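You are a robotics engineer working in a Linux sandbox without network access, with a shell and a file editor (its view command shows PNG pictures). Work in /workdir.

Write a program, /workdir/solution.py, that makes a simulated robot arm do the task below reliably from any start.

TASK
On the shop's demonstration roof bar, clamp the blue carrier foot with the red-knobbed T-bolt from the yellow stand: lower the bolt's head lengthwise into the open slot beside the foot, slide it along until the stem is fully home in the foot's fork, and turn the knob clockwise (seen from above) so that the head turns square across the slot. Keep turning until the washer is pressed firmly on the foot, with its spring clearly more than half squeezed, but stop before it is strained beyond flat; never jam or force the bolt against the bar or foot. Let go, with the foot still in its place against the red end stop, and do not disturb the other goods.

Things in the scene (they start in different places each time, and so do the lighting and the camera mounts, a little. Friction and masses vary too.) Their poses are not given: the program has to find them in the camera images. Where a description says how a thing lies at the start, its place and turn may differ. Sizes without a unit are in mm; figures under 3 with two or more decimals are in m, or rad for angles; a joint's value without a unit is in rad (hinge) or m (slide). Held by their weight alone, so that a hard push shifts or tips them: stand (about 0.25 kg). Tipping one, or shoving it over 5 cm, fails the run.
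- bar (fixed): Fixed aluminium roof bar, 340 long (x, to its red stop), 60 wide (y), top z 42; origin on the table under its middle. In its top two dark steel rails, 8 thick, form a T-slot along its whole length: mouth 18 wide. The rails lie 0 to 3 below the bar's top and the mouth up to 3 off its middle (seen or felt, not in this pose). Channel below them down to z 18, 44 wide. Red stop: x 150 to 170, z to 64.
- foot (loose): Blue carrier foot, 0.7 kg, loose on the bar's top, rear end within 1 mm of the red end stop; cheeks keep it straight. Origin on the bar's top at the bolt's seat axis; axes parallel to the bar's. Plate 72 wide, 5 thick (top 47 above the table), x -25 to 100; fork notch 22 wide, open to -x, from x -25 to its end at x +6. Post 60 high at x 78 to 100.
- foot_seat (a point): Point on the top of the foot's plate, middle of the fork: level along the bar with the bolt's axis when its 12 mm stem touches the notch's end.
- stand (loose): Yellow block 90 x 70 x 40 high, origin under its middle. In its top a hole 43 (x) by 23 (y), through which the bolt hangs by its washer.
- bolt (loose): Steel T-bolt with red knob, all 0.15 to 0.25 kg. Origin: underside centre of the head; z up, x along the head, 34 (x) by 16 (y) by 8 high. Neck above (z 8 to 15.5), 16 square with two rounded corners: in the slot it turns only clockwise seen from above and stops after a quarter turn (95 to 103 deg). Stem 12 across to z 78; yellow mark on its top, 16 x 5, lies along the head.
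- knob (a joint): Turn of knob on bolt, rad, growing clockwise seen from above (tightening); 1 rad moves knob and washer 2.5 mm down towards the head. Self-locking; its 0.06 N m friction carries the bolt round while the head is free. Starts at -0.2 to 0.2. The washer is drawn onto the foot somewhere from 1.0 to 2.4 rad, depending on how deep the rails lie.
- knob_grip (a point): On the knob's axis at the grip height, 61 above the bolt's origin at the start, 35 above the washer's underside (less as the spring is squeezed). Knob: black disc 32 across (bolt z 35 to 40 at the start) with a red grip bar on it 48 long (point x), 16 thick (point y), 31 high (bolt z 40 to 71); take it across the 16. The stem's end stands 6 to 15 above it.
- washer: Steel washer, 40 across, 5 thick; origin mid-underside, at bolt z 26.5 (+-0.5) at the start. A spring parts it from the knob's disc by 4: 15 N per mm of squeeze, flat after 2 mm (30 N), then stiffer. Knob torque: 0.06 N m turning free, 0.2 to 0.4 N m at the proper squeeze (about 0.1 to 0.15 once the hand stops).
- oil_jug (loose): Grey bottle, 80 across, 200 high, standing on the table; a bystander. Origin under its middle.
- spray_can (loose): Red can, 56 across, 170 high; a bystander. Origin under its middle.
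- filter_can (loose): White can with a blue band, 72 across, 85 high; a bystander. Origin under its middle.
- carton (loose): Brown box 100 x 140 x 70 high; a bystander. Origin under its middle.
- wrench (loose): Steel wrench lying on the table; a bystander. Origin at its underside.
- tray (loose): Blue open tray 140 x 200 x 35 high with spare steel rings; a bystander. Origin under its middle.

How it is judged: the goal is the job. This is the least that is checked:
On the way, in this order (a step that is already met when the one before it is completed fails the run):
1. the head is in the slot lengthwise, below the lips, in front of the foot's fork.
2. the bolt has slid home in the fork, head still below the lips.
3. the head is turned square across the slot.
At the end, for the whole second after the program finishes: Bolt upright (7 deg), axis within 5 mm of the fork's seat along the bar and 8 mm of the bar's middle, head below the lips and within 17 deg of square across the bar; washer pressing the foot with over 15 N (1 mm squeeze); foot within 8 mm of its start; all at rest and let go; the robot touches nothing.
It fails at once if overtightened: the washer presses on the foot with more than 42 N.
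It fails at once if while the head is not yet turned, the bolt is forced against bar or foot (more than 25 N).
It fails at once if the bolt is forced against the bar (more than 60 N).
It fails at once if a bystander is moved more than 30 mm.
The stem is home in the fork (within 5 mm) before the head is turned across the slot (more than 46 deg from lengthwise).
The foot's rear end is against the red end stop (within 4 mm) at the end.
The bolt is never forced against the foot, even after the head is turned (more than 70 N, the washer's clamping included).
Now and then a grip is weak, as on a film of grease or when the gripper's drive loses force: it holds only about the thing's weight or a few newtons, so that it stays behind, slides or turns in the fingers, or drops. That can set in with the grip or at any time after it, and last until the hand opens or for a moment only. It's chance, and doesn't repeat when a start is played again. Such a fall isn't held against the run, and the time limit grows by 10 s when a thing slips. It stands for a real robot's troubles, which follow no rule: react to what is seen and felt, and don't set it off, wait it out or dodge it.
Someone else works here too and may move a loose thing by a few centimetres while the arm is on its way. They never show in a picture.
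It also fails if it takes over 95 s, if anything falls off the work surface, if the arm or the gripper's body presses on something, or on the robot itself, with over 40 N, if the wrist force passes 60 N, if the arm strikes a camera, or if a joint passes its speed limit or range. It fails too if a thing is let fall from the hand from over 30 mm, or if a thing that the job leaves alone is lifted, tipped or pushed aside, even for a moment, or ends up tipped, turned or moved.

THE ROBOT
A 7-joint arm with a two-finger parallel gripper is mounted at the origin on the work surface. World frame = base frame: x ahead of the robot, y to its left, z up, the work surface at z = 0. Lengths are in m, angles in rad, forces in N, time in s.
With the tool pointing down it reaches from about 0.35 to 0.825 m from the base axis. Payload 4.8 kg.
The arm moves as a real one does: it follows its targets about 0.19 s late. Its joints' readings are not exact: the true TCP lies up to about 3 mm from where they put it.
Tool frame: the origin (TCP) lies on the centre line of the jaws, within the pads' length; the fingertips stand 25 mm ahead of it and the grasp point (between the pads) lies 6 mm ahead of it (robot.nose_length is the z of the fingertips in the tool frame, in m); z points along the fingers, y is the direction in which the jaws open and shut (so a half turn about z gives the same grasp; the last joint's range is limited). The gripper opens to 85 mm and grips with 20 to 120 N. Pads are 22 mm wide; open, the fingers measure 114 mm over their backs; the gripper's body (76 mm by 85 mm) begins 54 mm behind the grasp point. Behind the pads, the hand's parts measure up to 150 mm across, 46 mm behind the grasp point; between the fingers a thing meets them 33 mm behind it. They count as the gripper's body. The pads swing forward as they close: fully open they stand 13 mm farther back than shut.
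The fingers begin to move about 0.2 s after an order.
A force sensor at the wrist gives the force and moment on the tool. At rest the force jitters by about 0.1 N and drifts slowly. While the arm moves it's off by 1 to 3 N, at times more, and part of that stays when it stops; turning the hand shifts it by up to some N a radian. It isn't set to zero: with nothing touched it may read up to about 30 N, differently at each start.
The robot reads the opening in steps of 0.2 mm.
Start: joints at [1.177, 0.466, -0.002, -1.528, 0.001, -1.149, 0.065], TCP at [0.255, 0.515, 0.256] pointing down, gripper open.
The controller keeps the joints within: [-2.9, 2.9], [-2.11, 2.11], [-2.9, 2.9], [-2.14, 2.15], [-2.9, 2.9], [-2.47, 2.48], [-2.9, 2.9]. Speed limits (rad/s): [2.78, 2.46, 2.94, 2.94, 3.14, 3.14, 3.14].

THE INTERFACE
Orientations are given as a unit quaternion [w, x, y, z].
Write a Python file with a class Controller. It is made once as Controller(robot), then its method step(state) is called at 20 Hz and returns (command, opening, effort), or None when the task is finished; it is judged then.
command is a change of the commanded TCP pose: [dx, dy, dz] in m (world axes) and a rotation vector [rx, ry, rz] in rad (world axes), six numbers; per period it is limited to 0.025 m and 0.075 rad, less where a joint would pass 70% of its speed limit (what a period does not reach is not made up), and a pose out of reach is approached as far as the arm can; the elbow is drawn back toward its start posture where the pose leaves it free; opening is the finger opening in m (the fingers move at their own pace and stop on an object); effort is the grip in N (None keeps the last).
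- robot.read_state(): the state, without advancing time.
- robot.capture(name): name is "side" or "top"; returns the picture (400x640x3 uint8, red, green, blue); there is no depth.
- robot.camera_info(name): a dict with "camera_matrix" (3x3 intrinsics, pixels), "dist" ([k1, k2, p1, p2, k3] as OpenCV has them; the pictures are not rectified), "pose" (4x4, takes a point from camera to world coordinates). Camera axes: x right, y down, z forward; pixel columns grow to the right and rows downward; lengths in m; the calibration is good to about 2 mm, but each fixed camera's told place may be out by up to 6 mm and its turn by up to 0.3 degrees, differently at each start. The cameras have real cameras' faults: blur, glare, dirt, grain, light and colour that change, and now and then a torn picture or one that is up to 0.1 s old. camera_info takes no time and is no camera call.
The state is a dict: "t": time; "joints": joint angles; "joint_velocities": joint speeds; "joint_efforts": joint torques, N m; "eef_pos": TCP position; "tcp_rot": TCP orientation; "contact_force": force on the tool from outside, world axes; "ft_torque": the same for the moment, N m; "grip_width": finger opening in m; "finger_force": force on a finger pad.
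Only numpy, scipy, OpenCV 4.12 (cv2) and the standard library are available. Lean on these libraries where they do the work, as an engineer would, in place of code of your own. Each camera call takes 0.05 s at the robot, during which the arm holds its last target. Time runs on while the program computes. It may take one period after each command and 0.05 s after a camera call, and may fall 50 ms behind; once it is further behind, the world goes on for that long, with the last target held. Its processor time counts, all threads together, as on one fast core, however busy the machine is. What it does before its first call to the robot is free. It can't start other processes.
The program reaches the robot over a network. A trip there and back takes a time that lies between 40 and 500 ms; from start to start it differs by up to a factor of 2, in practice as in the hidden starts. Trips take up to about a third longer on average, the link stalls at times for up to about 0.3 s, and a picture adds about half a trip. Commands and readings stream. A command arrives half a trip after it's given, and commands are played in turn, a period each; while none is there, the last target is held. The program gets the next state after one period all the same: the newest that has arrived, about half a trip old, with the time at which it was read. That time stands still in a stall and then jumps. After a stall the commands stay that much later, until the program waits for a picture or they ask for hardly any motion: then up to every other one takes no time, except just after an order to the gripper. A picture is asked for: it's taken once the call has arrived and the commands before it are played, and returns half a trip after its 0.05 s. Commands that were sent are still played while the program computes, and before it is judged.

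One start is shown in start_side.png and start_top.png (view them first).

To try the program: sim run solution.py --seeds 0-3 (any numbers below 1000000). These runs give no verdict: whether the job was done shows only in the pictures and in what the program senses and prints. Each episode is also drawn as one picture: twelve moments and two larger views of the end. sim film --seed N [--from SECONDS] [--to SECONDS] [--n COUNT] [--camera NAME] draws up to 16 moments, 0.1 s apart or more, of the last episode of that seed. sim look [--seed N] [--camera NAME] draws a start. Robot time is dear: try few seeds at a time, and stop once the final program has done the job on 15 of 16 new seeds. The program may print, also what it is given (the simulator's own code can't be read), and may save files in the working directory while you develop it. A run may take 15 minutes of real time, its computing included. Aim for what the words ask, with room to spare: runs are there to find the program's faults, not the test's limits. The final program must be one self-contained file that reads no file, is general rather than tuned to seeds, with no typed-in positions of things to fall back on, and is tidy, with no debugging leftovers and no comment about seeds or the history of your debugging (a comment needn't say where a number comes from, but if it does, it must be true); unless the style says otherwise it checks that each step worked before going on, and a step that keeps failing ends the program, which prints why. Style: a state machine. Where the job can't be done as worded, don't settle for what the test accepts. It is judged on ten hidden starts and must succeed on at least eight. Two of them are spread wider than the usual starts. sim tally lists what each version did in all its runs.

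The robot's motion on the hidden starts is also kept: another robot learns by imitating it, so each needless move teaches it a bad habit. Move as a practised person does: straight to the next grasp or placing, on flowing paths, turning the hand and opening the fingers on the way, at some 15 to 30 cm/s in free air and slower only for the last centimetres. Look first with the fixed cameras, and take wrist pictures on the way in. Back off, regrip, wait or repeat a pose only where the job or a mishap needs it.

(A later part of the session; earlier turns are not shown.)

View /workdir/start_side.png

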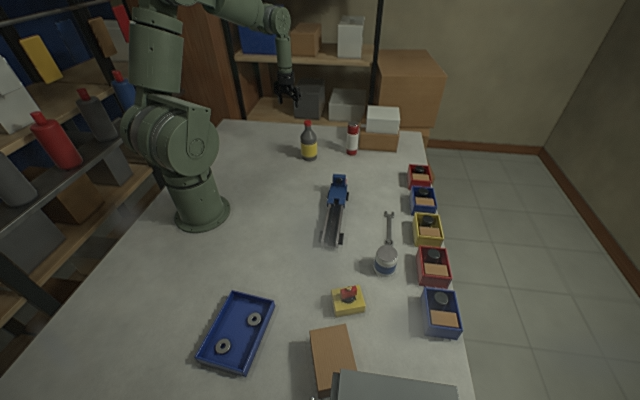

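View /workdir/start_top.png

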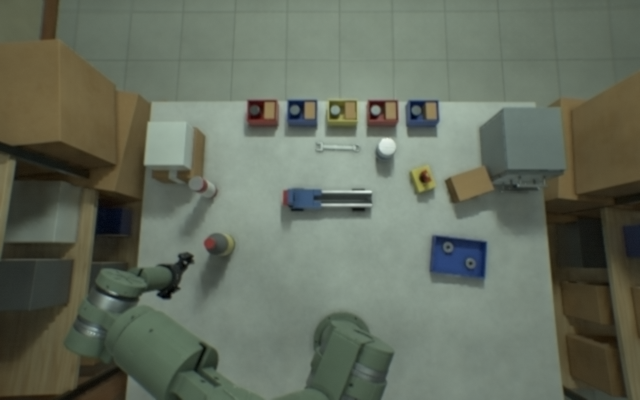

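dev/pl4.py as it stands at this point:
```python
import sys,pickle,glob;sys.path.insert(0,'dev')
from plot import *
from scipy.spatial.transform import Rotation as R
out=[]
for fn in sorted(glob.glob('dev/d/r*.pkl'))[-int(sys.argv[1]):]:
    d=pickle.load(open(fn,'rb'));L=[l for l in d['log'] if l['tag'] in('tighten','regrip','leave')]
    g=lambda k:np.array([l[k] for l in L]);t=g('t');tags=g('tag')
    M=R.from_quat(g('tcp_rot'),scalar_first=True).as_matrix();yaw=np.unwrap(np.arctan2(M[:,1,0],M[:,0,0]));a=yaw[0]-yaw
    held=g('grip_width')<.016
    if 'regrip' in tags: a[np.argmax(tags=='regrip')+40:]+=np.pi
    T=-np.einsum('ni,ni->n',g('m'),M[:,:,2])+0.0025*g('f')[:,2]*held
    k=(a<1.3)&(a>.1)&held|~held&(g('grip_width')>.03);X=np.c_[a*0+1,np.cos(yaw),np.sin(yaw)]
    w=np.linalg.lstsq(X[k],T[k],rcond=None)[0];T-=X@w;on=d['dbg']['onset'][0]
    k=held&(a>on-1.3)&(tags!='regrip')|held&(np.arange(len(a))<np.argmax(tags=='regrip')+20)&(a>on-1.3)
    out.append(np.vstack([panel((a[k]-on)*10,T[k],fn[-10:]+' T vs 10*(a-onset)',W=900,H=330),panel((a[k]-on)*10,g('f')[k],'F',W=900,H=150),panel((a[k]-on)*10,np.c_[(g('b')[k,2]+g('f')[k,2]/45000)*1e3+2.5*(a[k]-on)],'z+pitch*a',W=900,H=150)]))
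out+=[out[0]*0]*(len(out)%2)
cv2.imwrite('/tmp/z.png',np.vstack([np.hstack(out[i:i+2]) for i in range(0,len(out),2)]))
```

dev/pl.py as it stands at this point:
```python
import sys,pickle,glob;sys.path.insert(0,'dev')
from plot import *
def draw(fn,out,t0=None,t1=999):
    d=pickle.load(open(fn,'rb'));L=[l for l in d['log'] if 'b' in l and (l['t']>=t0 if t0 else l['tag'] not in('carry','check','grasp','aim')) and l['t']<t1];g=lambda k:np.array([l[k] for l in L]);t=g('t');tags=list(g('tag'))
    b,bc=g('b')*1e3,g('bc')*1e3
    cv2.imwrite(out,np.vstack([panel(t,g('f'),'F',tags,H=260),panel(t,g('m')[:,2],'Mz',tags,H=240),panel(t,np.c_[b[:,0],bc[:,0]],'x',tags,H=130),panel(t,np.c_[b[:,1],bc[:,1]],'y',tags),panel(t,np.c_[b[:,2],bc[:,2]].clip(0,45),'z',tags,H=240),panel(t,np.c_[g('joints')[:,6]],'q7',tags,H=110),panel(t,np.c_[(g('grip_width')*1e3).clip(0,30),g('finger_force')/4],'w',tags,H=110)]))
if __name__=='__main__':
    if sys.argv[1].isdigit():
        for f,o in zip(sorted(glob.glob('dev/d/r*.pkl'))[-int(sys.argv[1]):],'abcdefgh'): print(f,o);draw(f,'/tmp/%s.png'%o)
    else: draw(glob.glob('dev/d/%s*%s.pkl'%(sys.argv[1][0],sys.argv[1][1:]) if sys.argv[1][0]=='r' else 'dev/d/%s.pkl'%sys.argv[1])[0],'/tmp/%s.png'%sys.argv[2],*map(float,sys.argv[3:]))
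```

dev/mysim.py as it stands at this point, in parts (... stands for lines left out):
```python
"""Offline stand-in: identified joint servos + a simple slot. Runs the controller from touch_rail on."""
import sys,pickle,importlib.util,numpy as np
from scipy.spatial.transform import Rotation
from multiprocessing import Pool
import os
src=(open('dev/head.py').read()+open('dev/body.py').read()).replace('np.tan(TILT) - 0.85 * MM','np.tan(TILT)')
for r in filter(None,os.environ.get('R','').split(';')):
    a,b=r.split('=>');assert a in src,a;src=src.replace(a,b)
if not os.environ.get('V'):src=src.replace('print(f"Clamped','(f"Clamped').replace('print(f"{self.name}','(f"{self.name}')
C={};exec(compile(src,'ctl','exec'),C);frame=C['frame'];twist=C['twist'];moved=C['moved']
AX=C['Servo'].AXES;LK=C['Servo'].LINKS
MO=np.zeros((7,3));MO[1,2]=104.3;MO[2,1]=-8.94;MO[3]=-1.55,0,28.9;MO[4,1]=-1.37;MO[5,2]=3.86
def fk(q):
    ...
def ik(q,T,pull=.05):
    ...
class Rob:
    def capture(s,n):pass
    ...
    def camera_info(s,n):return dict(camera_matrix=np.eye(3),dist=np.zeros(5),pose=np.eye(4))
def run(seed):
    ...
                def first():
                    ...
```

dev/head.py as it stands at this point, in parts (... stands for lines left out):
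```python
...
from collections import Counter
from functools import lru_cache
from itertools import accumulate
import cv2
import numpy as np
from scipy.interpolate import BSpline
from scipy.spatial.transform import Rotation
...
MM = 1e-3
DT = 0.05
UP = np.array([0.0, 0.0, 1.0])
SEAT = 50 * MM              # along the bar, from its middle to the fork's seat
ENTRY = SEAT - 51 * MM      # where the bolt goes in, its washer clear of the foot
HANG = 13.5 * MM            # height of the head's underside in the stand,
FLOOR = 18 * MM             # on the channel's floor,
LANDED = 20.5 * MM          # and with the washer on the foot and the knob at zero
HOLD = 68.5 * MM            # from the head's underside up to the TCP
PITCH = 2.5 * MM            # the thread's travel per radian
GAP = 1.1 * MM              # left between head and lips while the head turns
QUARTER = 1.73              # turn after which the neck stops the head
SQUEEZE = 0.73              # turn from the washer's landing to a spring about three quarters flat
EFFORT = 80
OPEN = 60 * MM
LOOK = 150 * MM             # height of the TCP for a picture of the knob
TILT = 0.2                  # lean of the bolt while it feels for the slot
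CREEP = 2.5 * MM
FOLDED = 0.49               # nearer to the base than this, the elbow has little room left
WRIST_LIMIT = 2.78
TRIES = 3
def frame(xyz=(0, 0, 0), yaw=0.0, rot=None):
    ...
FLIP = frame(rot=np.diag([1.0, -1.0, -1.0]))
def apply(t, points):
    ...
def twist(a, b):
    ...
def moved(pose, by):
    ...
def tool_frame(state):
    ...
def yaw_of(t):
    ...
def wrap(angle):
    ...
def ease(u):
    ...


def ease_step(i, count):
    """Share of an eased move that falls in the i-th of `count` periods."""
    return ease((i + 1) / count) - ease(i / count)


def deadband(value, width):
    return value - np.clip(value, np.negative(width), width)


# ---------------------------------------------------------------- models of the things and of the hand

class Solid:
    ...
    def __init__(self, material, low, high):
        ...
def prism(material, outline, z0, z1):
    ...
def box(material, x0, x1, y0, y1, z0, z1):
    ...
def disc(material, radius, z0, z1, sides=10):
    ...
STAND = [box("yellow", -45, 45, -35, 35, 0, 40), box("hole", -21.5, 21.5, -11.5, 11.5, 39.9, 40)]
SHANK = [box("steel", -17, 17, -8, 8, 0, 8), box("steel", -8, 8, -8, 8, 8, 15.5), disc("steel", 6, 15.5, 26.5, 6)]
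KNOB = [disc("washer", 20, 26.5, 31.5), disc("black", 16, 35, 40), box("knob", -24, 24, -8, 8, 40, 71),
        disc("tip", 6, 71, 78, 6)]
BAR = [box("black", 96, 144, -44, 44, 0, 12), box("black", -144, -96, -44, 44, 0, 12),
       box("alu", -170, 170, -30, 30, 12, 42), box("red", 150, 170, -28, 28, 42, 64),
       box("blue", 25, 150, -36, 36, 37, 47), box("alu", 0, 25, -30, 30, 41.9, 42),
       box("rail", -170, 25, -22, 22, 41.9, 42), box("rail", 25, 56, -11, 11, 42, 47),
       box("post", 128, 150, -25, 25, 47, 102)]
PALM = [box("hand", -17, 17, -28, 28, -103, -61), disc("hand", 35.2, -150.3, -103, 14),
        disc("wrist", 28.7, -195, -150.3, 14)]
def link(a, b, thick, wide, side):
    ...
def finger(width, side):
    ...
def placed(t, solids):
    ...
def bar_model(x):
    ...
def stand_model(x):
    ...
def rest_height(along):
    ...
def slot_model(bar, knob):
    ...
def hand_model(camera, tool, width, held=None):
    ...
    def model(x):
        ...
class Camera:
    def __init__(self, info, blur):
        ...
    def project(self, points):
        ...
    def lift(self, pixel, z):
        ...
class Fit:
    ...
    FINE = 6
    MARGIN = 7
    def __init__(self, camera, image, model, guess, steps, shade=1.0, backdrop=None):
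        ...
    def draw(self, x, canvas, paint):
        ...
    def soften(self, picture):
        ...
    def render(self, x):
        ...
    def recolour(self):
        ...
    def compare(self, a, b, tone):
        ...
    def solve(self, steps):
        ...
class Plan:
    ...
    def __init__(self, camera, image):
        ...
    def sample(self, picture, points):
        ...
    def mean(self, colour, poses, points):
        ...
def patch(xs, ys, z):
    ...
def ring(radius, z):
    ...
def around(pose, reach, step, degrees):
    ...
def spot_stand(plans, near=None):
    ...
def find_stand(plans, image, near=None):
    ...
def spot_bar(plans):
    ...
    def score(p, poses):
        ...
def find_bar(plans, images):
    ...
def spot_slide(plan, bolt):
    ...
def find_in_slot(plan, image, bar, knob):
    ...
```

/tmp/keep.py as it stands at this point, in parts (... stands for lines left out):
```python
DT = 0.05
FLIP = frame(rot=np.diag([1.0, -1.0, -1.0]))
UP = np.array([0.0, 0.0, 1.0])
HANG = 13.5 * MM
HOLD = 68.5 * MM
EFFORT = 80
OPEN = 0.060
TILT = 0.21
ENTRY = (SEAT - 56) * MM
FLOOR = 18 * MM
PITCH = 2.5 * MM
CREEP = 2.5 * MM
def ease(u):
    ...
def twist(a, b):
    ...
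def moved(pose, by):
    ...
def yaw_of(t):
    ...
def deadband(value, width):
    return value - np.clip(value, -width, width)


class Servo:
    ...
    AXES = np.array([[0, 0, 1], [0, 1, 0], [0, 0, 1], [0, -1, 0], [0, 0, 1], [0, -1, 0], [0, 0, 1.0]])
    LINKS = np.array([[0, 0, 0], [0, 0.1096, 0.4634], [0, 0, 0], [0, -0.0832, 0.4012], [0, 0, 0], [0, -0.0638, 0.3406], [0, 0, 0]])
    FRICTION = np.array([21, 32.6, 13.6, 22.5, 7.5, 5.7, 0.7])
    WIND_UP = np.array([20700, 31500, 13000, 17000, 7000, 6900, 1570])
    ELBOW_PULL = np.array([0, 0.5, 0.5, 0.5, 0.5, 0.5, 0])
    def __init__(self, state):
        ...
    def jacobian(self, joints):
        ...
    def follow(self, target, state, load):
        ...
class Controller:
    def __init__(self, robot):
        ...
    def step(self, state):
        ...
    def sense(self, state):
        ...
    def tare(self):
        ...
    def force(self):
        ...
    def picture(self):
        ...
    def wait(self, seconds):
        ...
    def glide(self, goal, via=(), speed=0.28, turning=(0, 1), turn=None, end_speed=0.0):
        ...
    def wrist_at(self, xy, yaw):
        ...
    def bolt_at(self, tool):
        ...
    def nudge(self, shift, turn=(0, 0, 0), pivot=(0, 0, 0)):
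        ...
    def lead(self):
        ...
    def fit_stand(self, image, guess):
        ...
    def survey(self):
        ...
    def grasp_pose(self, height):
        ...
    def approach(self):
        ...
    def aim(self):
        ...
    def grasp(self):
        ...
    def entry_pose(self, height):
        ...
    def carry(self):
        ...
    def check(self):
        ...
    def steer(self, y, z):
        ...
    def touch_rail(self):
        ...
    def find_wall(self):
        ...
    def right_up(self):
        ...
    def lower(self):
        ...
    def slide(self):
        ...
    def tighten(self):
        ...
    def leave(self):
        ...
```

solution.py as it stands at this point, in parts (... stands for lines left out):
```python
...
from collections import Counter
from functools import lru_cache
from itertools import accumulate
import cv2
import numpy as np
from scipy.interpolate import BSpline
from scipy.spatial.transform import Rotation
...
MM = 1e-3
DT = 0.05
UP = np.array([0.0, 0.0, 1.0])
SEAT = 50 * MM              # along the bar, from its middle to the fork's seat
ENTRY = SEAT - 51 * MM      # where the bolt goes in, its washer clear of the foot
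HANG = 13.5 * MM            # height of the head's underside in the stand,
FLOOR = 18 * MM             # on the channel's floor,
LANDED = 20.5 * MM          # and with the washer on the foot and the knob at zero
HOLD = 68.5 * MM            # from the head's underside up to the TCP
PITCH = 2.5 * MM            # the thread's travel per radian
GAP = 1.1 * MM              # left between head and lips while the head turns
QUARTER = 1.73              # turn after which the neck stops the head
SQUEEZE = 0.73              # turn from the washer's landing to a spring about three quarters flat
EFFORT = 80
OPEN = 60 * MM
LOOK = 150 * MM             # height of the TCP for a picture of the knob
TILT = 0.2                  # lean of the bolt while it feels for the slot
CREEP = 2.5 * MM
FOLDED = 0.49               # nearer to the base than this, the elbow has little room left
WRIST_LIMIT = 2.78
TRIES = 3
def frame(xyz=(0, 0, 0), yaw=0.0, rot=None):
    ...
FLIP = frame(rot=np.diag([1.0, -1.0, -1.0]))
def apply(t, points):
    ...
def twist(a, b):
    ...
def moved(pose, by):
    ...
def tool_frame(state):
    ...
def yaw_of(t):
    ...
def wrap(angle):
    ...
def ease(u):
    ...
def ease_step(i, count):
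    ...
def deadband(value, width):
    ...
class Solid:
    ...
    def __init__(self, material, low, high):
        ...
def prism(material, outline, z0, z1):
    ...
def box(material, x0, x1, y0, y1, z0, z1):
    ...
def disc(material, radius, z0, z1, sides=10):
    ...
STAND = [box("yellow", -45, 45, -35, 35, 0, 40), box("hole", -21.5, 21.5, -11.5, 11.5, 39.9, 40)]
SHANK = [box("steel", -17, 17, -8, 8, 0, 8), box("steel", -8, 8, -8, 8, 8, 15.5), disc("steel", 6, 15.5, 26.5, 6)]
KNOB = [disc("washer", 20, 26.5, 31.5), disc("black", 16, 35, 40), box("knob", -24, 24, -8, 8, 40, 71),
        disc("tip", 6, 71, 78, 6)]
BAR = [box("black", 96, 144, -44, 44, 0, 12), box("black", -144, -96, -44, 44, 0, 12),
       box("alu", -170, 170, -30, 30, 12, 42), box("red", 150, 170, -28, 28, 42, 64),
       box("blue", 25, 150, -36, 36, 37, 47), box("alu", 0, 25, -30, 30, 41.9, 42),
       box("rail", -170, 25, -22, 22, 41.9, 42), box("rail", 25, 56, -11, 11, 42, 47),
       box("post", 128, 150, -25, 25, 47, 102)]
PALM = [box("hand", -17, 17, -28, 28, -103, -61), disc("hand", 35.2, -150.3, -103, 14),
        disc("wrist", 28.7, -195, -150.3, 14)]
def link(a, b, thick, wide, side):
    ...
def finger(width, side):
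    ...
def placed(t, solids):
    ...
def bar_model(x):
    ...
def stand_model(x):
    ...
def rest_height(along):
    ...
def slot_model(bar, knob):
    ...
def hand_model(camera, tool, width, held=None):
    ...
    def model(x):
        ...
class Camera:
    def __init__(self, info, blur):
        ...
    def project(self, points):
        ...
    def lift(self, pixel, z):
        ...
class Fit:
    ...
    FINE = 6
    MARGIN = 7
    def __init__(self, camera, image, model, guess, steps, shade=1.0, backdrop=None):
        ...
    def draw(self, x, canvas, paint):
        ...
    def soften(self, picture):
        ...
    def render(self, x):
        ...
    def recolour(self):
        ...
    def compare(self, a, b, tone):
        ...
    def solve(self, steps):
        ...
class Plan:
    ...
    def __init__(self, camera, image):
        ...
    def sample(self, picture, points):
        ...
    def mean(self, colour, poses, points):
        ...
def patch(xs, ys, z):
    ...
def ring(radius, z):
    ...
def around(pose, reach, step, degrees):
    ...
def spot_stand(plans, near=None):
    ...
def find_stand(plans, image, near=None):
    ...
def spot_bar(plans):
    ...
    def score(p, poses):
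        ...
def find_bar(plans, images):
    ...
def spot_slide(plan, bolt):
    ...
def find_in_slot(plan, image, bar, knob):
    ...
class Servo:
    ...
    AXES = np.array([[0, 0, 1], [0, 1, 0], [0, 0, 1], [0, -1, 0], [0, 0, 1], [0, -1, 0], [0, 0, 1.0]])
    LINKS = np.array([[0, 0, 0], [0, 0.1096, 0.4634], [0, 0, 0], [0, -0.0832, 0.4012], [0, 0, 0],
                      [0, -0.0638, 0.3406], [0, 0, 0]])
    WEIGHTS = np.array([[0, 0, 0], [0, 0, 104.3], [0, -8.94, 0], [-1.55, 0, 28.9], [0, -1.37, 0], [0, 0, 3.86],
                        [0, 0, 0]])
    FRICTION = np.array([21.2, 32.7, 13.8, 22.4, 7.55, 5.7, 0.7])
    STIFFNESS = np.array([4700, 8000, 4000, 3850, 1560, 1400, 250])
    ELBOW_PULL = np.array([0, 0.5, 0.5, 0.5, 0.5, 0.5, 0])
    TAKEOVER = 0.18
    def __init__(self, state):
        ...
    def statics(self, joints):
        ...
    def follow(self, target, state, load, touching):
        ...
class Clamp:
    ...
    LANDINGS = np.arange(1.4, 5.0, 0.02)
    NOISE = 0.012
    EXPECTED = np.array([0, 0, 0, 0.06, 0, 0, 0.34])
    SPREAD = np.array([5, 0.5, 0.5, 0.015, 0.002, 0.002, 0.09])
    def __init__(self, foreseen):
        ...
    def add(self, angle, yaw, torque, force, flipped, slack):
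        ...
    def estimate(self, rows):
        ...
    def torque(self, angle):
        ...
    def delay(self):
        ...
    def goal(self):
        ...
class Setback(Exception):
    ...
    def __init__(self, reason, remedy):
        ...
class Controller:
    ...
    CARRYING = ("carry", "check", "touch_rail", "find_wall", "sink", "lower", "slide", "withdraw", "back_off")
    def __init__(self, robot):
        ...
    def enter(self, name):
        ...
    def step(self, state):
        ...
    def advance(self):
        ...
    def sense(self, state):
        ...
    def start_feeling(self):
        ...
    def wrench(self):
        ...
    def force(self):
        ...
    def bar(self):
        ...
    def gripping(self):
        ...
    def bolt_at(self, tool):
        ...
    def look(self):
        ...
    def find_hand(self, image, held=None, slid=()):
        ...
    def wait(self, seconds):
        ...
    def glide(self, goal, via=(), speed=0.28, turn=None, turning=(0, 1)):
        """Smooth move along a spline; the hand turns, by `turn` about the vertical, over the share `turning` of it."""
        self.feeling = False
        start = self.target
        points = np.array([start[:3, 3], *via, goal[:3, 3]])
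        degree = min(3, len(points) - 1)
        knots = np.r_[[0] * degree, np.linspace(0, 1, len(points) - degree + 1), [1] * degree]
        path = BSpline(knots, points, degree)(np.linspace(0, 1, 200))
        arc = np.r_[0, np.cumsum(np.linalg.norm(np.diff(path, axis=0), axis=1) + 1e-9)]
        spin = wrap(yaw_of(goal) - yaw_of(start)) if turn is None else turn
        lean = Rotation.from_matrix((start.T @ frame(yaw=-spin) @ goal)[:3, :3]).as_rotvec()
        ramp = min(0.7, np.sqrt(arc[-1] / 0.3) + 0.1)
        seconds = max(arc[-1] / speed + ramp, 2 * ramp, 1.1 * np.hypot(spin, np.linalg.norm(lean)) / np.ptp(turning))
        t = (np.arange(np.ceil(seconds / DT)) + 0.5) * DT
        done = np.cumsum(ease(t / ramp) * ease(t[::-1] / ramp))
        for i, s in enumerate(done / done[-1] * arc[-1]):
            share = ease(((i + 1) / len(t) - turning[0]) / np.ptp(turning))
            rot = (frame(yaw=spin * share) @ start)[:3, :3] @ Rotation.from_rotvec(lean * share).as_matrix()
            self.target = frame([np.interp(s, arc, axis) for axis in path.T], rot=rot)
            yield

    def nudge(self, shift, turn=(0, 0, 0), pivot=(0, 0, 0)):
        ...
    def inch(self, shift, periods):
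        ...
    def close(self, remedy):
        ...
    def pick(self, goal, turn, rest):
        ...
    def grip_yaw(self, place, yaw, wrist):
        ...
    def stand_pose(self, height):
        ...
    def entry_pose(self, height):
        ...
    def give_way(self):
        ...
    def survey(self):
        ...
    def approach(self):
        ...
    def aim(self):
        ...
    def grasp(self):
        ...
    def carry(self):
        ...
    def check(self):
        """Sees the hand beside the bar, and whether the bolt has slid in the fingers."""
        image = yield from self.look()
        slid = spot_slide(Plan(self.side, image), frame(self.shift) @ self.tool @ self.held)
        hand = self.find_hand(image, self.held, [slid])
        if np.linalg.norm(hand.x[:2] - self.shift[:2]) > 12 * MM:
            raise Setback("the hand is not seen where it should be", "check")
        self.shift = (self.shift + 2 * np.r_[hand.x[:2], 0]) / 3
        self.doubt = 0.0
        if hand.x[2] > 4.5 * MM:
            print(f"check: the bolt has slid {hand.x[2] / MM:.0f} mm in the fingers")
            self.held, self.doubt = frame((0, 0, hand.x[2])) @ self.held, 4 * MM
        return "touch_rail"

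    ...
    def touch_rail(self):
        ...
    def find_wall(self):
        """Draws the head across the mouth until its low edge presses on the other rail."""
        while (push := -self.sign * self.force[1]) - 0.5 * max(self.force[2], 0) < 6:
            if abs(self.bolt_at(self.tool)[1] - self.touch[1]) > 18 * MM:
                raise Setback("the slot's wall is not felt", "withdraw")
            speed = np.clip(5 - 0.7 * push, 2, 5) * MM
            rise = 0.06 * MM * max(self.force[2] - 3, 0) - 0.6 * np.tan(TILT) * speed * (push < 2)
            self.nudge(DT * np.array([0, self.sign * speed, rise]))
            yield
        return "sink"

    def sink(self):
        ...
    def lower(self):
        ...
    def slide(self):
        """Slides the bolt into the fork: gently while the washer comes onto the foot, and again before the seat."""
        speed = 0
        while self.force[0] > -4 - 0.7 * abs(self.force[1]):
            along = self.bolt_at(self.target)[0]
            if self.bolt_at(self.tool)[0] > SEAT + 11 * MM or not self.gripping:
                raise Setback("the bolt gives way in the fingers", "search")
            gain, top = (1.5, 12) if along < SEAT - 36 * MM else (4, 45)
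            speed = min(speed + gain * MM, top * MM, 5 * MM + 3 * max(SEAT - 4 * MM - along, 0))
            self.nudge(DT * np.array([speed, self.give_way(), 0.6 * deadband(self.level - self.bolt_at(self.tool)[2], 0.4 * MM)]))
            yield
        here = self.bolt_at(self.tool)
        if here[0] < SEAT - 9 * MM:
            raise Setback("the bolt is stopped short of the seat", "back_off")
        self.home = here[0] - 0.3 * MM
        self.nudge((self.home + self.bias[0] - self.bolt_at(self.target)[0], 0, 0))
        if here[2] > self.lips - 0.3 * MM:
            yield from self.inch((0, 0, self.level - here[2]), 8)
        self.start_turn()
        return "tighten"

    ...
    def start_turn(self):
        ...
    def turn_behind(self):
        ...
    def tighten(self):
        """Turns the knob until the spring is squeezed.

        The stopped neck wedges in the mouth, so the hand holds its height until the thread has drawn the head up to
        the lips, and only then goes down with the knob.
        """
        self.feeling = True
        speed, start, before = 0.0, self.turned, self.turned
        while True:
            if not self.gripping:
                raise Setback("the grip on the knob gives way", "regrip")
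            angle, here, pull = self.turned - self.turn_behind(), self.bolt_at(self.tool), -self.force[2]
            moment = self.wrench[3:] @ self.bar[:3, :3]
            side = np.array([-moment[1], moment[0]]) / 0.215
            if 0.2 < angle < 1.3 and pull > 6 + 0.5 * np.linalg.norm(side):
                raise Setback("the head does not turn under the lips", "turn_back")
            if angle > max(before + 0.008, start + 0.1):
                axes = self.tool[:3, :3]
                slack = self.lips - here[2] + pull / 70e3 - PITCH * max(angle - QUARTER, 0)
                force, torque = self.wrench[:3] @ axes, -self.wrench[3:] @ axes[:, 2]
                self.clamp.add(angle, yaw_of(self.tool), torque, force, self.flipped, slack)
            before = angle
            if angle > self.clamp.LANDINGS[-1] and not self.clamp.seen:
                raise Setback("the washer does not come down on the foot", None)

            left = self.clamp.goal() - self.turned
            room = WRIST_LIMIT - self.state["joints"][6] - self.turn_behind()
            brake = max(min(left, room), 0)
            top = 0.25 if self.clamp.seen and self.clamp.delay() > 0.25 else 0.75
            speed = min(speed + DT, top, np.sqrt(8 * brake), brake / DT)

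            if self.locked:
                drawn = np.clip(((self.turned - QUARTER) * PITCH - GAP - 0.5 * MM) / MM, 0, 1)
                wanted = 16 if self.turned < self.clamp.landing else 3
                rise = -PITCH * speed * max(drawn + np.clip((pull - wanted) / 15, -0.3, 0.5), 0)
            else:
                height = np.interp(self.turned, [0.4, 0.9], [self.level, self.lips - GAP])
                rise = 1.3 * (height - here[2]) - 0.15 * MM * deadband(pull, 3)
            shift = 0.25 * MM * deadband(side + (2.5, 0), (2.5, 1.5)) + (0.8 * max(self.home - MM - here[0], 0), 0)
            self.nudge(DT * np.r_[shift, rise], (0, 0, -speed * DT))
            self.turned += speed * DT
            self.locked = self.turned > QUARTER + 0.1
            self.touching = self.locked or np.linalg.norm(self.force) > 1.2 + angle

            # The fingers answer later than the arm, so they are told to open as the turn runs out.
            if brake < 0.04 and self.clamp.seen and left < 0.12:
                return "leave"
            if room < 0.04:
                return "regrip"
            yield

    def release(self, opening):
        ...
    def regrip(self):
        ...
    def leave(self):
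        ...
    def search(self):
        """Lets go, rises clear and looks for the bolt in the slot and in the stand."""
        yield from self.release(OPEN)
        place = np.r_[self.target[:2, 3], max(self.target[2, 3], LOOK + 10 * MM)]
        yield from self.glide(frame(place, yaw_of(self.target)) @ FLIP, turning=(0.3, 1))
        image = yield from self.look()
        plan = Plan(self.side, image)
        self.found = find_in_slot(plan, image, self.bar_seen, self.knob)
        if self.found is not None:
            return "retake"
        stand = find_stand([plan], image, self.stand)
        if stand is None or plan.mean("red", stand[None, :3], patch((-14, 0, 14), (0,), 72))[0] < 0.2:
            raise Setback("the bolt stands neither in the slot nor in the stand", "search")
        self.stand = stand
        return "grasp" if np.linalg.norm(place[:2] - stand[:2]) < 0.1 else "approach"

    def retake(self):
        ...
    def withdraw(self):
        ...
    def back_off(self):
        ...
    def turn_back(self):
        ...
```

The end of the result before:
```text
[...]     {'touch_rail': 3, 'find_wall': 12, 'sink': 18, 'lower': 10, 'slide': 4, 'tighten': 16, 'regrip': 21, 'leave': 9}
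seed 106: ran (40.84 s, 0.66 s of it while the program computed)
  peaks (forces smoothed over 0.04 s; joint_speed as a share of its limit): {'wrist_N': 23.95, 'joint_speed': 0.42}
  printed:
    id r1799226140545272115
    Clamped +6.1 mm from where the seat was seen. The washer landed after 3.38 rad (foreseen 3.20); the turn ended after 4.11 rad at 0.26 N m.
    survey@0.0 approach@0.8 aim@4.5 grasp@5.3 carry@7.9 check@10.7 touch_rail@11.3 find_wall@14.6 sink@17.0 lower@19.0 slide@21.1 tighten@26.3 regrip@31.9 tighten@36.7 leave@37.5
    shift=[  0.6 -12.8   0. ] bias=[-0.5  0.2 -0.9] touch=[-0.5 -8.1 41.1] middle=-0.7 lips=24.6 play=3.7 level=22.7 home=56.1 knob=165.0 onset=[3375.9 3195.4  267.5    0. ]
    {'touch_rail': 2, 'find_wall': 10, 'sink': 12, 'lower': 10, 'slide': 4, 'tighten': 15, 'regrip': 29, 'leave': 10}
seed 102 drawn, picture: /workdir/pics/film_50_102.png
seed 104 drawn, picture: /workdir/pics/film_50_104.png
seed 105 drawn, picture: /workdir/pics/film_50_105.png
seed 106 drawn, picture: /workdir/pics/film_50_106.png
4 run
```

```bash
cd /workdir; export OMP_NUM_THREADS=1; python3 dev/pl4.py 4; python3 dev/pl.py 4 >/dev/null; cat > dev/t23.py <<'E'
import pickle,glob,sys,numpy as np
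sys.path.insert(0,'.');from solution import *
np.set_printoptions(precision=1,suppress=True,linewidth=200)
crops=[]
for fn in sorted(glob.glob('dev/d/r*.pkl'))[-int(sys.argv[1]):]:
    d=pickle.load(open(fn,'rb'));S=Camera(d['info']['side'],.5);T=Camera(d['info']['top'],1.1);P=d['pics']
    im=[P[0][1],P[1][1]];pl=[Plan(S,im[0]),Plan(T,im[1])];st=find_stand(pl,im[0]);bar=find_bar(pl,im)
    h0=Fit(S,P[2][1],hand_model(S,tool_frame(P[2][2]),P[2][2]['grip_width']),[0,0],[MM]*2,backdrop=im[0]).x
    held=frame((0,0,HOLD))@FLIP@frame(yaw=-st[5]);p=P[3]
    h1=Fit(S,p[1],hand_model(S,tool_frame(p[2]),p[2]['grip_width'],held),[*h0,0],[MM]*3,backdrop=im[0]).x
    L=d['log'];l=[l for l in L if l['tag']=='tighten'];
    if not l: continue
    raw=(np.linalg.inv(bar)@tool_frame(l[0]))[:2,3];ax=bar[:2,:2];o=''
    if P[-1][3]=='leave':
        yaw=yaw_of(tool_frame(P[-1][2]))-yaw_of(bar)
        f=Fit(S,P[-1][1],lambda x:placed(bar,BAR)+placed(bar@frame((x[0],x[1],.019),x[2]),KNOB),[.05,0,yaw],[MM,MM,.06]);o='end %s'%(f.x[:2]*1e3)
        u,v=S.project(apply(bar,(.05,0,.06))).astype(int);crops.append(cv2.resize(P[-1][1][v-30:v+30,u-30:u+30,::-1],None,fx=6,fy=6,interpolation=cv2.INTER_CUBIC))
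    print(fn[-10:],'home by stand shift',(raw+h0@ax)*1e3,'by bar shift',(raw+h1[:2]@ax)*1e3,'slid %.1f'%(h1[2]*1e3),o)
cv2.imwrite('/tmp/y.png',np.hstack(crops[-4:]))
E
python3 dev/t23.py 16
```

View /tmp/z.png

View /tmp/y.png

View /tmp/c.png

```text
712090.pkl home by stand shift [60.1 -1.2] by bar shift [54.1 -1.7] slid 1.4 end [61.3 -3.9]
249313.pkl home by stand shift [52.8 -1.2] by bar shift [48.6 -2.1] slid 0.9 end [54.2  1.9]
720438.pkl home by stand shift [53.9  3.3] by bar shift [49.4  2.1] slid 0.4 end [53.4  6.5]
206309.pkl home by stand shift [51.9  0.2] by bar shift [49.   0.6] slid -2.4 end [54.4  0.8]
817805.pkl home by stand shift [54.5  3.4] by bar shift [50.2  2.3] slid 1.0 end [55.1  5.5]
596372.pkl home by stand shift [59.8 -0.9] by bar shift [53.7 -1.3] slid 1.3 end [63.7 -2.7]
292882.pkl home by stand shift [52.5  2.1] by bar shift [49.9  1.8] slid -1.7 end [56.8  0. ]
404224.pkl home by stand shift [54.5 -1.1] by bar shift [50.7 -2.3] slid 1.5 end [55.7  0.3]
253208.pkl home by stand shift [52.4 -1. ] by bar shift [51.4 -2.6] slid 2.2 
806077.pkl home by stand shift [57.1  2.7] by bar shift [52.5 -0.9] slid 1.2 
913848.pkl home by stand shift [58.9  2.7] by bar shift [53.5  3.4] slid -2.9 
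042046.pkl home by stand shift [55.8 -1.1] by bar shift [48.8 -1.8] slid 1.1 
015743.pkl home by stand shift [60.3 -1.9] by bar shift [53.5 -3.4] slid 1.9 end [65.6 -2.7]
385919.pkl home by stand shift [60.   2.3] by bar shift [55.2  0.1] slid -0.7 end [58.9  3.4]
272115.pkl home by stand shift [63.9 -0.3] by bar shift [53.2 -0.9] slid -1.2 end [62.4  2. ]
892716.pkl home by stand shift [57.8  2.7] by bar shift [53.1  1.6] slid 6.1 end [53.7  1.6]
```

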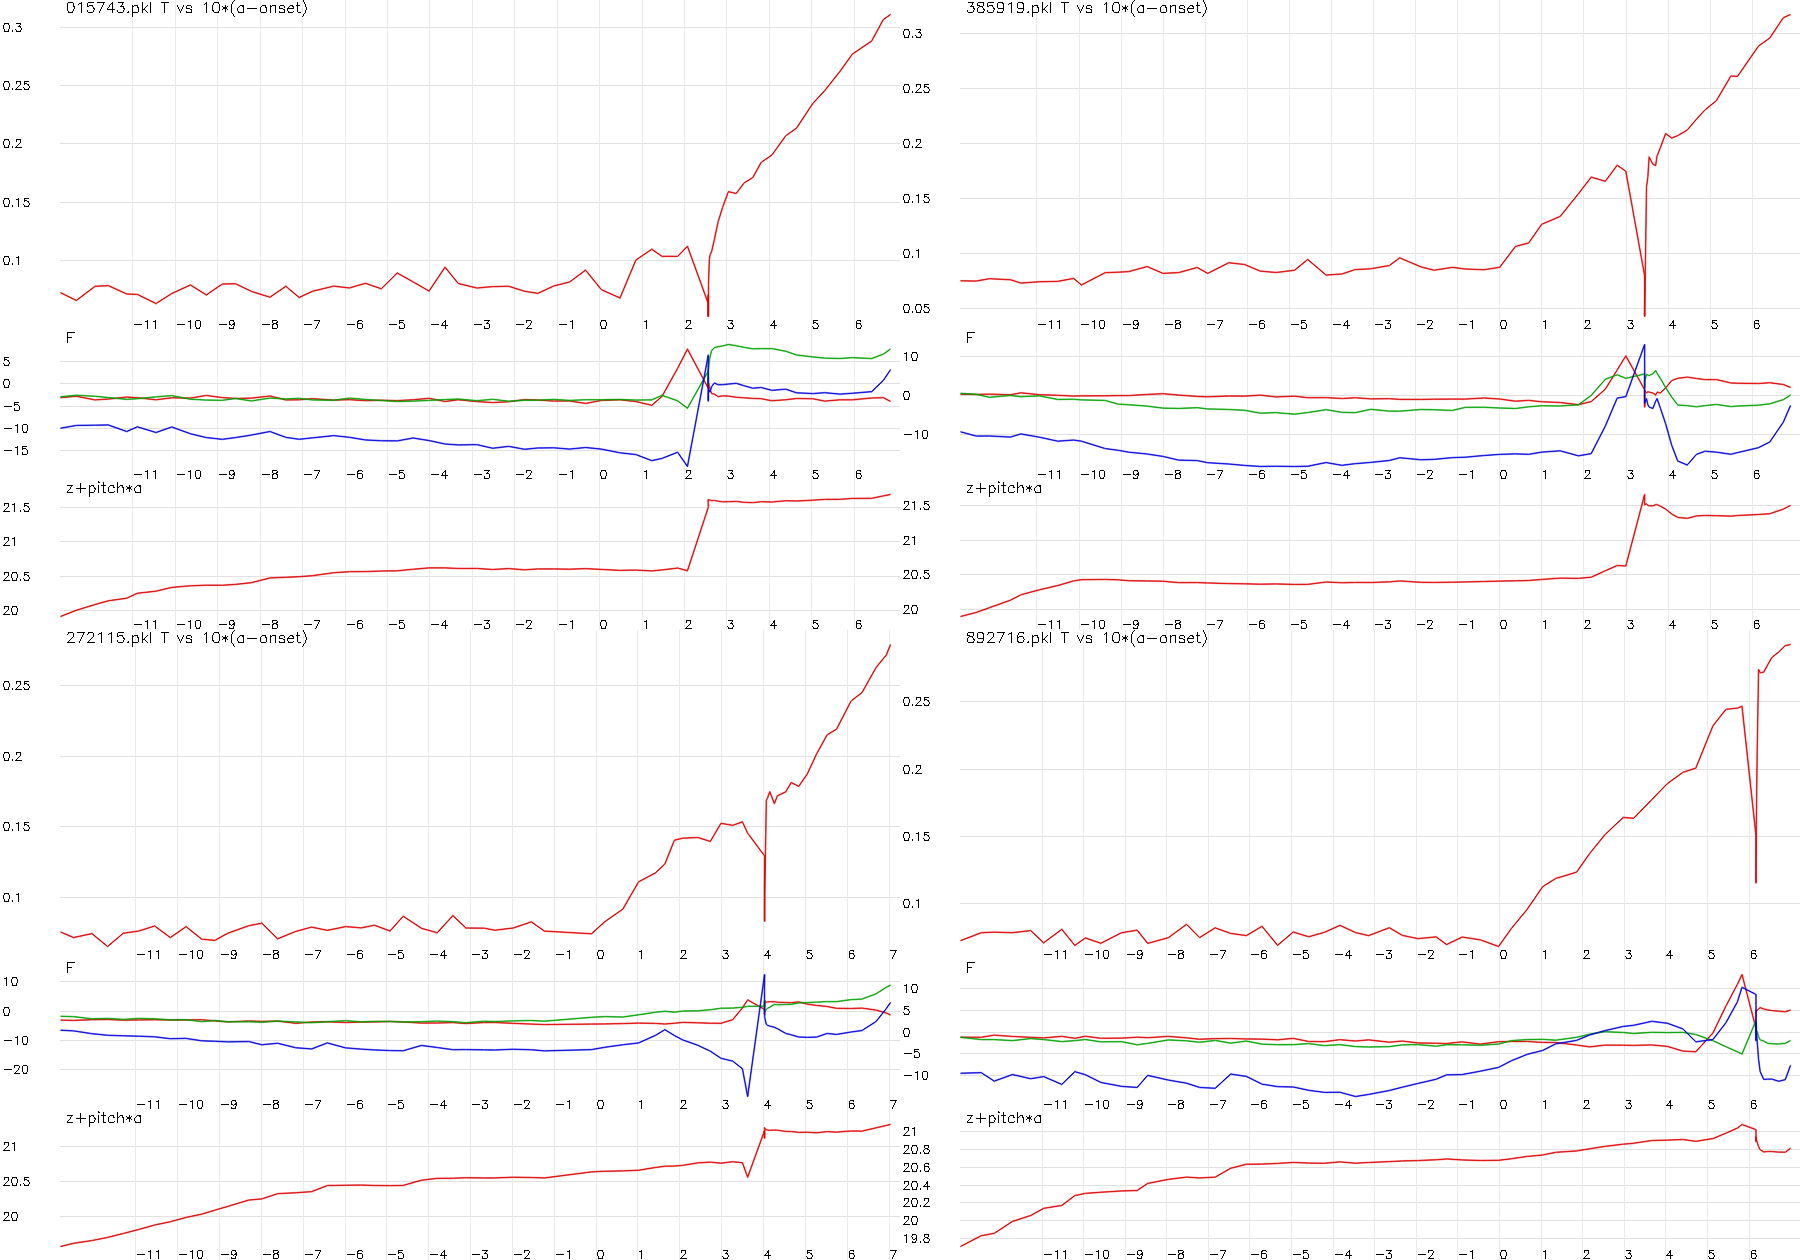

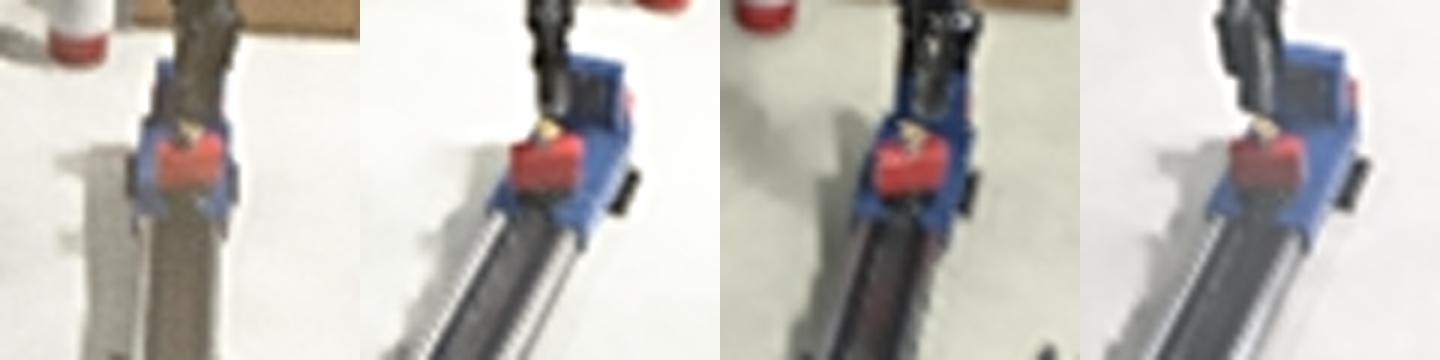

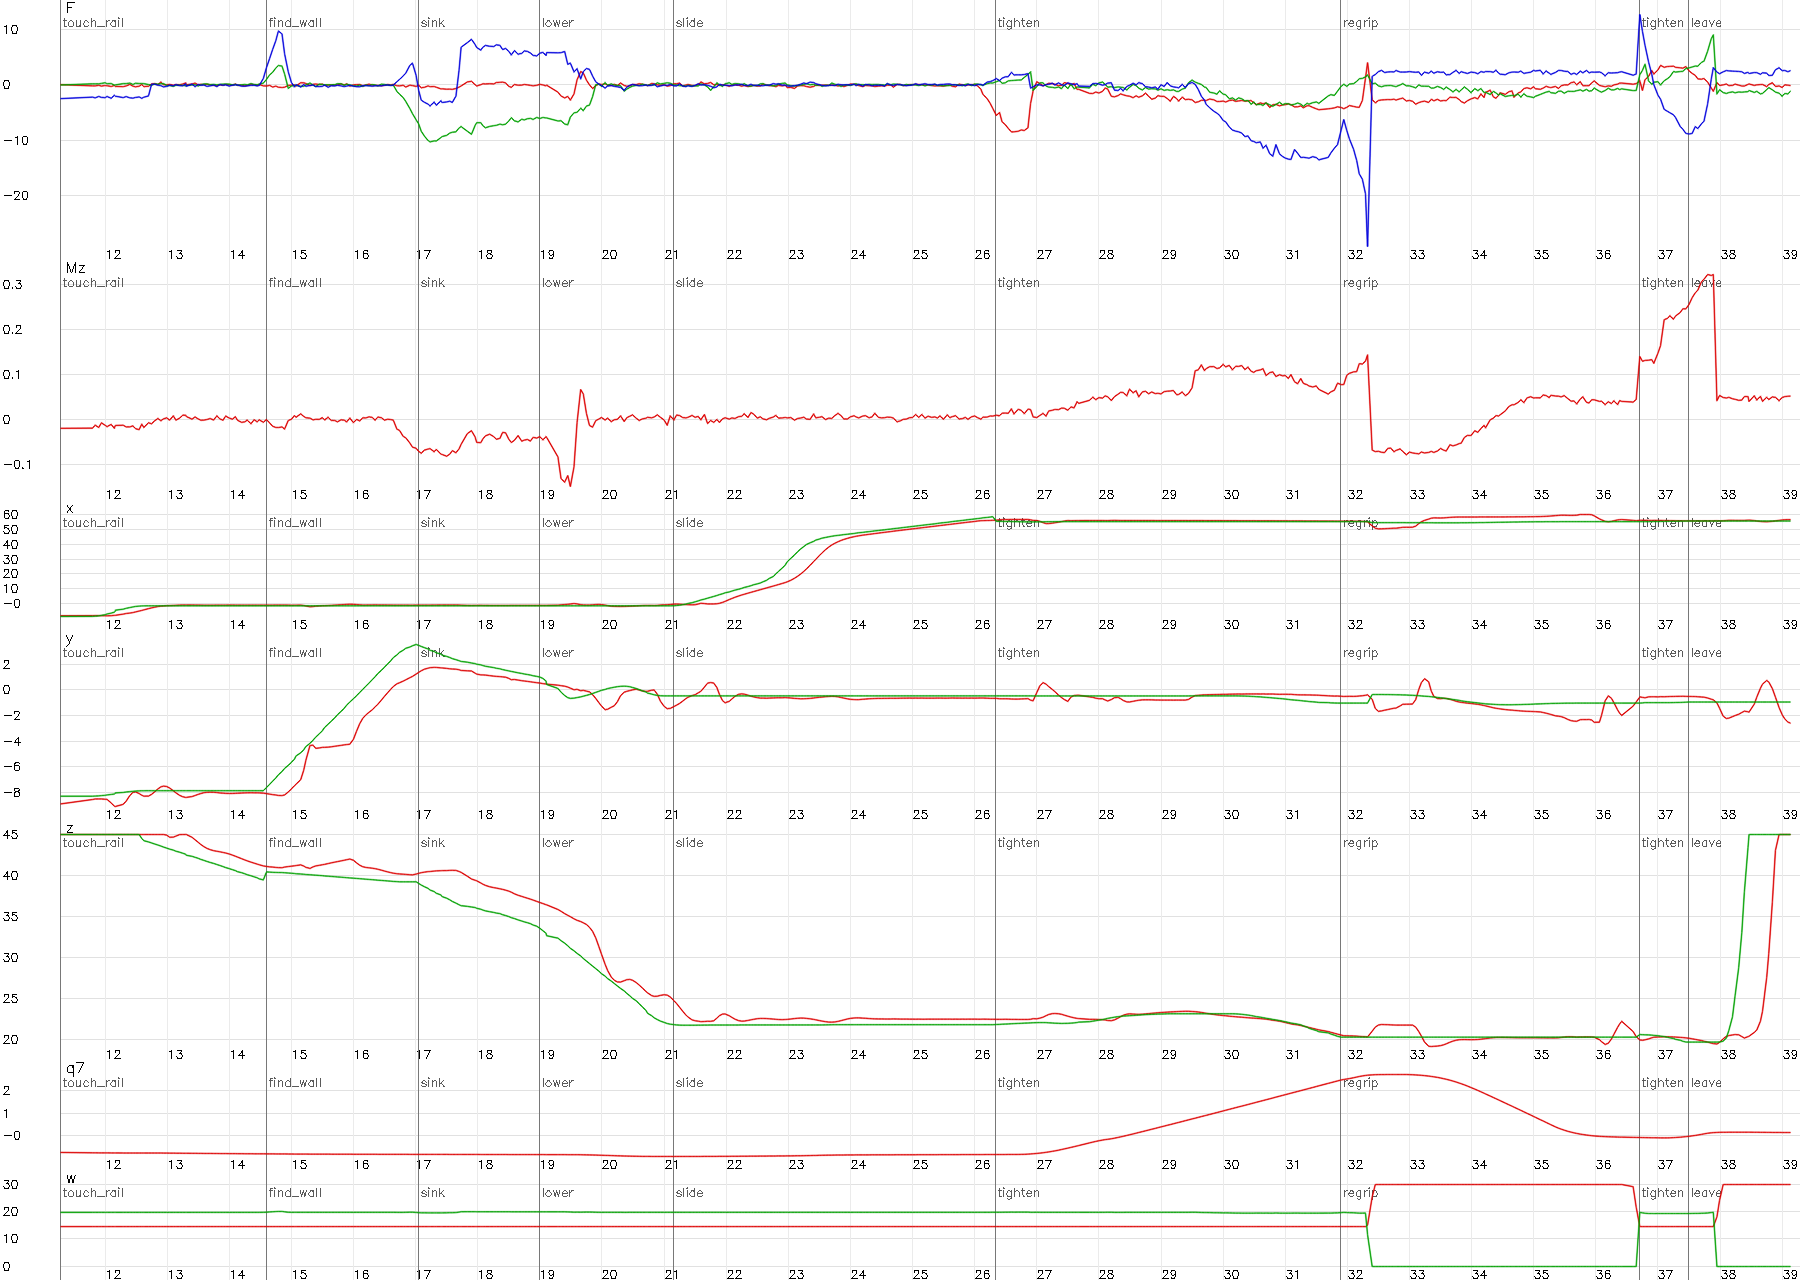

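```bash
cd /workdir; export OMP_NUM_THREADS=1; python3 - <<'E'
s=open('dev/body.py').read()
def rep(a,b):
    global s
    assert a in s,a
    s=s.replace(a,b)
rep("self.shift = (self.shift + 2 * np.r_[hand.x[:2], 0]) / 3","self.shift = np.r_[hand.x[:2], 0]")
rep("> 12 * MM:\n            raise Setback(\"the hand is not","> 18 * MM:\n            raise Setback(\"the hand is not")
rep("wanted = 16 if self.turned < self.clamp.landing else 3","wanted = 16 if self.turned < min(self.clamp.landing, QUARTER + 1.5) else 4")
rep("deadband(side + (2.5, 0), (2.5, 1.5))","deadband(side + (3, 0), 1.5)")
rep("SEAT + 11 * MM","SEAT + 13 * MM")
a=s.index("        seconds = max(arc[-1]");b=s.index("            rot = (frame(yaw=spin")
s=s[:a]+"""        seconds = max(arc[-1] / speed + ramp, 2 * ramp, (np.hypot(spin, np.linalg.norm(lean)) / 1.4 + 0.5) / np.ptp(turning))
        periods = int(np.ceil(seconds / DT))
        first, last = (round(periods * share) for share in turning)
        shares = np.r_[np.zeros(first), progress(last - first, max(0.5, ramp)), np.ones(periods - last)]
        for s, share in zip(arc[-1] * progress(periods, ramp), shares):
"""+s[b:]
rep("""        self.found = find_in_slot(plan, image, self.bar_seen, self.knob)
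        if self.found is not None:
            return "retake"
""","""        shift = np.r_[self.find_hand(image).x, 0]
        found = find_in_slot(plan, image, self.bar_seen, self.knob)
        if found is not None:
            self.found = apply(np.linalg.inv(self.bar), apply(self.bar_seen, (*found, 0)) - shift)[:2]
            return "retake"
""")
rep("""        self.stand = stand
        return "grasp" if""","""        self.shift, self.stand = shift, stand
        return "grasp" if""")
open('dev/body.py','w').write(s)
s=open('dev/head.py').read()
rep("def deadband(",'''def progress(periods, ramp):
    """Share of a move that is done after each period; it speeds up and slows down over `ramp` seconds."""
    t = (np.arange(periods) + 0.5) * DT
    done = np.cumsum(ease(t / ramp) * ease(t[::-1] / ramp))
    return done / done[-1]


def deadband(''')
rep("np.negative(width), width","-width, width")
open('dev/head.py','w').write(s)
E
sh dev/mk; python3 dev/mysim.py 0-63 none q
cat > dev/faults.py <<'E'
_W=Controller
class Controller(_W):
    done=0;n=0
    def pick(s,goal,turn,rest):
        if FAULT=='B' and not s.done:
            s.done=1;yield from super().pick(frame(.011*UP)@goal,turn,rest+.011)
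        else: yield from super().pick(goal,turn,rest)
    def slide(s):
        if FAULT=='C' and not s.done:
            s.done=1;yield from s.wait(.5);s.opening=.019;yield from s.wait(.6);s.opening=0;yield from s.wait(.8)
        return (yield from super().slide())
    def fault(s,out):
        if out is None:return out
        hit={'A':s.name=='grasp' and s.opening==0 and s.state['grip_width']<.03 or s.name=='carry','D':s.name=='slide' and s.periods>12,'E':s.name=='tighten' and s.turned>2.3,'F':s.name=='tighten' and s.turned>.5}.get(FAULT,False)
        if FAULT=='A':hit=s.name=='carry'
        if hit and s.n<(20 if FAULT=='A' else 9):
            s.n+=1
            if FAULT=='A' and s.n<9:s.servo.command=moved(s.servo.command,-out[0]);s.enter('carry');s.target=s.servo.target=s.tool;return np.zeros(6),.02,80
            return out[0],.02,80
        return out
E
for p in A:100 B:101 C:103 D:104 E:100; do f=${p%:*}; (cat dev/run.py; echo "FAULT='$f'"; cat dev/faults.py) > dev/fault.py; echo == $f; sim run dev/fault.py --seeds ${p#*:} | grep -v "^1 run"; done
```

```text
None 
  sb 0 gap [0.7 1.  1.6] peak [12.3 14.6 16. ] z [-0.1  0.5] [-0.3  1.1] p2 [22. 31. 37.] fw 29 sq [1.33 1.76 1.93] x -1.3 t 20.5 {'find_wall': 7, 'lower': 6, 'sink': 6}
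== A
seed 100: ran (37.11 s, 0.87 s of it while the program computed)
  peaks (forces smoothed over 0.04 s; joint_speed as a share of its limit): {'wrist_N': 19.23, 'joint_speed': 0.27}
  printed:
    id r1799226373115440039
    carry: the knob has slipped out of the fingers; going on with search
    Clamped -1.6 mm from where the seat was seen. The washer landed after 3.21 rad (foreseen 3.13); the turn ended after 3.94 rad at 0.28 N m.
    survey@0.0 approach@0.7 aim@4.1 grasp@4.7 carry@7.0 search@8.4 grasp@9.9 carry@12.7 check@14.9 touch_rail@15.7 find_wall@19.2 sink@21.1 lower@22.8 slide@24.8 tighten@28.4 leave@34.0
    shift=[ -2.3 -14.    0. ] bias=[-0.5  0.2 -0.8] touch=[-0.5 -8.  40.3] middle=-3.5 lips=24.3 play=3.5 level=22.6 home=48.4 knob=134.9 onset=[3209.7 3128.5  295.1    0. ]
    {'search': 3, 'touch_rail': 2, 'find_wall': 12, 'sink': 11, 'lower': 8, 'slide': 4, 'tighten': 17, 'leave': 16}
seed 100 drawn, picture: /workdir/pics/film_51_100.png
== B
seed 101: ran (35.71 s, 0.67 s of it while the program computed)
  peaks (forces smoothed over 0.04 s; joint_speed as a share of its limit): {'wrist_N': 19.17, 'joint_speed': 0.32}
  printed:
    id r1799226461667005636
    check: the bolt has slid 13 mm in the fingers
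    Clamped +3.3 mm from where the seat was seen. The washer landed after 2.84 rad (foreseen 2.55); the turn ended after 3.57 rad at 0.24 N m.
    survey@0.0 approach@0.8 aim@4.2 grasp@4.9 carry@7.3 check@9.3 touch_rail@10.2 find_wall@15.9 sink@19.0 lower@19.8 slide@22.0 tighten@26.5 leave@32.4
    shift=[ -1.7 -13.1   0. ] bias=[-0.4  0.3 -0.7] touch=[-0.6 -8.1 39.1] middle=2.0 lips=22.1 play=2.1 level=21.0 home=53.3 knob=-200.0 onset=[2838.6 2554.4  242.8    0. ]
    {'touch_rail': 3, 'find_wall': 10, 'sink': 7, 'lower': 4, 'slide': 4, 'tighten': 23, 'leave': 21}
seed 101 drawn, picture: /workdir/pics/film_52_101.png
== C
seed 103: ran (35.88 s, 0.65 s of it while the program computed)
  peaks (forces smoothed over 0.04 s; joint_speed as a share of its limit): {'wrist_N': 28.14, 'joint_speed': 0.37}
  printed:
    id r1799226543336677940
    slide: the bolt is stopped short of the seat; going on with back_off
    slide: the bolt is stopped short of the seat; going on with back_off
    Clamped -0.3 mm from where the seat was seen. The washer landed after 2.48 rad (foreseen 3.38); the turn ended after 3.24 rad at 0.21 N m.
    survey@0.0 approach@0.7 aim@3.8 grasp@4.2 carry@7.0 check@9.9 touch_rail@10.6 find_wall@14.2 sink@16.0 lower@17.5 slide@19.9 back_off@22.3 slide@23.3 back_off@24.7 slide@25.6 tighten@28.1 leave@32.8
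    shift=[-9.8  7.8  0. ] bias=[-0.4  0.3 -0.7] touch=[-0.6 -8.1 40.2] middle=-3.8 lips=25.7 play=4.1 level=24.7 home=49.7 knob=-113.8 onset=[2484.2 3375.9  199.     0. ]
    {'touch_rail': 2, 'find_wall': 8, 'sink': 14, 'lower': 10, 'slide': 26, 'back_off': 31, 'tighten': 16, 'leave': 7}
seed 103 drawn, picture: /workdir/pics/film_53_103.png
== D
seed 104: ran (35.36 s, 1.02 s of it while the program computed)
  peaks (forces smoothed over 0.04 s; joint_speed as a share of its limit): {'wrist_N': 14.92, 'joint_speed': 0.24}
  printed:
    id r1799226627740318201
    slide: the bolt gives way in the fingers; going on with search
    slide: the bolt gives way in the fingers; going on with search
    slide: the bolt is stopped short of the seat; going on with back_off
    slide: the bolt is stopped short of the seat; giving up
    survey@0.0 approach@0.7 aim@4.3 grasp@4.9 carry@7.3 check@9.7 touch_rail@10.3 find_wall@13.2 sink@15.6 lower@17.4 slide@19.7 search@20.7 retake@22.6 slide@25.7 search@26.6 retake@28.5 slide@31.4 back_off@32.3 slide@33.2
    shift=[-5.8 -4.1  0. ] bias=[-0.5  0.2 -0.7] touch=[-0.5 -8.  41.6] middle=-0.3 lips=24.3 play=4.0 level=23.3 knob=36.0 found=[24.8  3.9]
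    {'touch_rail': 2, 'find_wall': 9, 'sink': 13, 'lower': 10, 'slide': 11, 'search': 16, 'retake': 17, 'back_off': 14}
seed 104 drawn, picture: /workdir/pics/film_54_104.png
== E
seed 100: ran (36.85 s, 0.72 s of it while the program computed)
  peaks (forces smoothed over 0.04 s; joint_speed as a share of its limit): {'wrist_N': 13.76, 'joint_speed': 0.4}
  printed:
    id r1799226713071394174
    tighten: the grip on the knob gives way; going on with regrip
    tighten: the grip on the knob gives way; going on with regrip
    Clamped -1.8 mm from where the seat was seen. The washer landed after 2.41 rad (foreseen 3.09); the turn ended after 3.14 rad at 0.29 N m.
    survey@0.0 approach@0.7 aim@4.2 grasp@4.9 carry@7.3 check@9.5 touch_rail@10.2 find_wall@13.4 sink@15.5 lower@17.5 slide@19.6 tighten@23.2 regrip@27.1 tighten@31.1 regrip@31.5 tighten@32.7 leave@33.7
    shift=[ -2.6 -14.    0. ] bias=[-0.5  0.2 -0.6] touch=[-0.5 -8.  40.4] middle=-2.3 lips=24.2 play=3.4 level=22.5 home=48.2 knob=129.3 onset=[2413.1 3092.   316.5    0. ]
    {'touch_rail': 2, 'find_wall': 8, 'sink': 13, 'lower': 14, 'slide': 15, 'tighten': 11, 'regrip': 7, 'leave': 12}
seed 100 drawn, picture: /workdir/pics/film_55_100.png
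```

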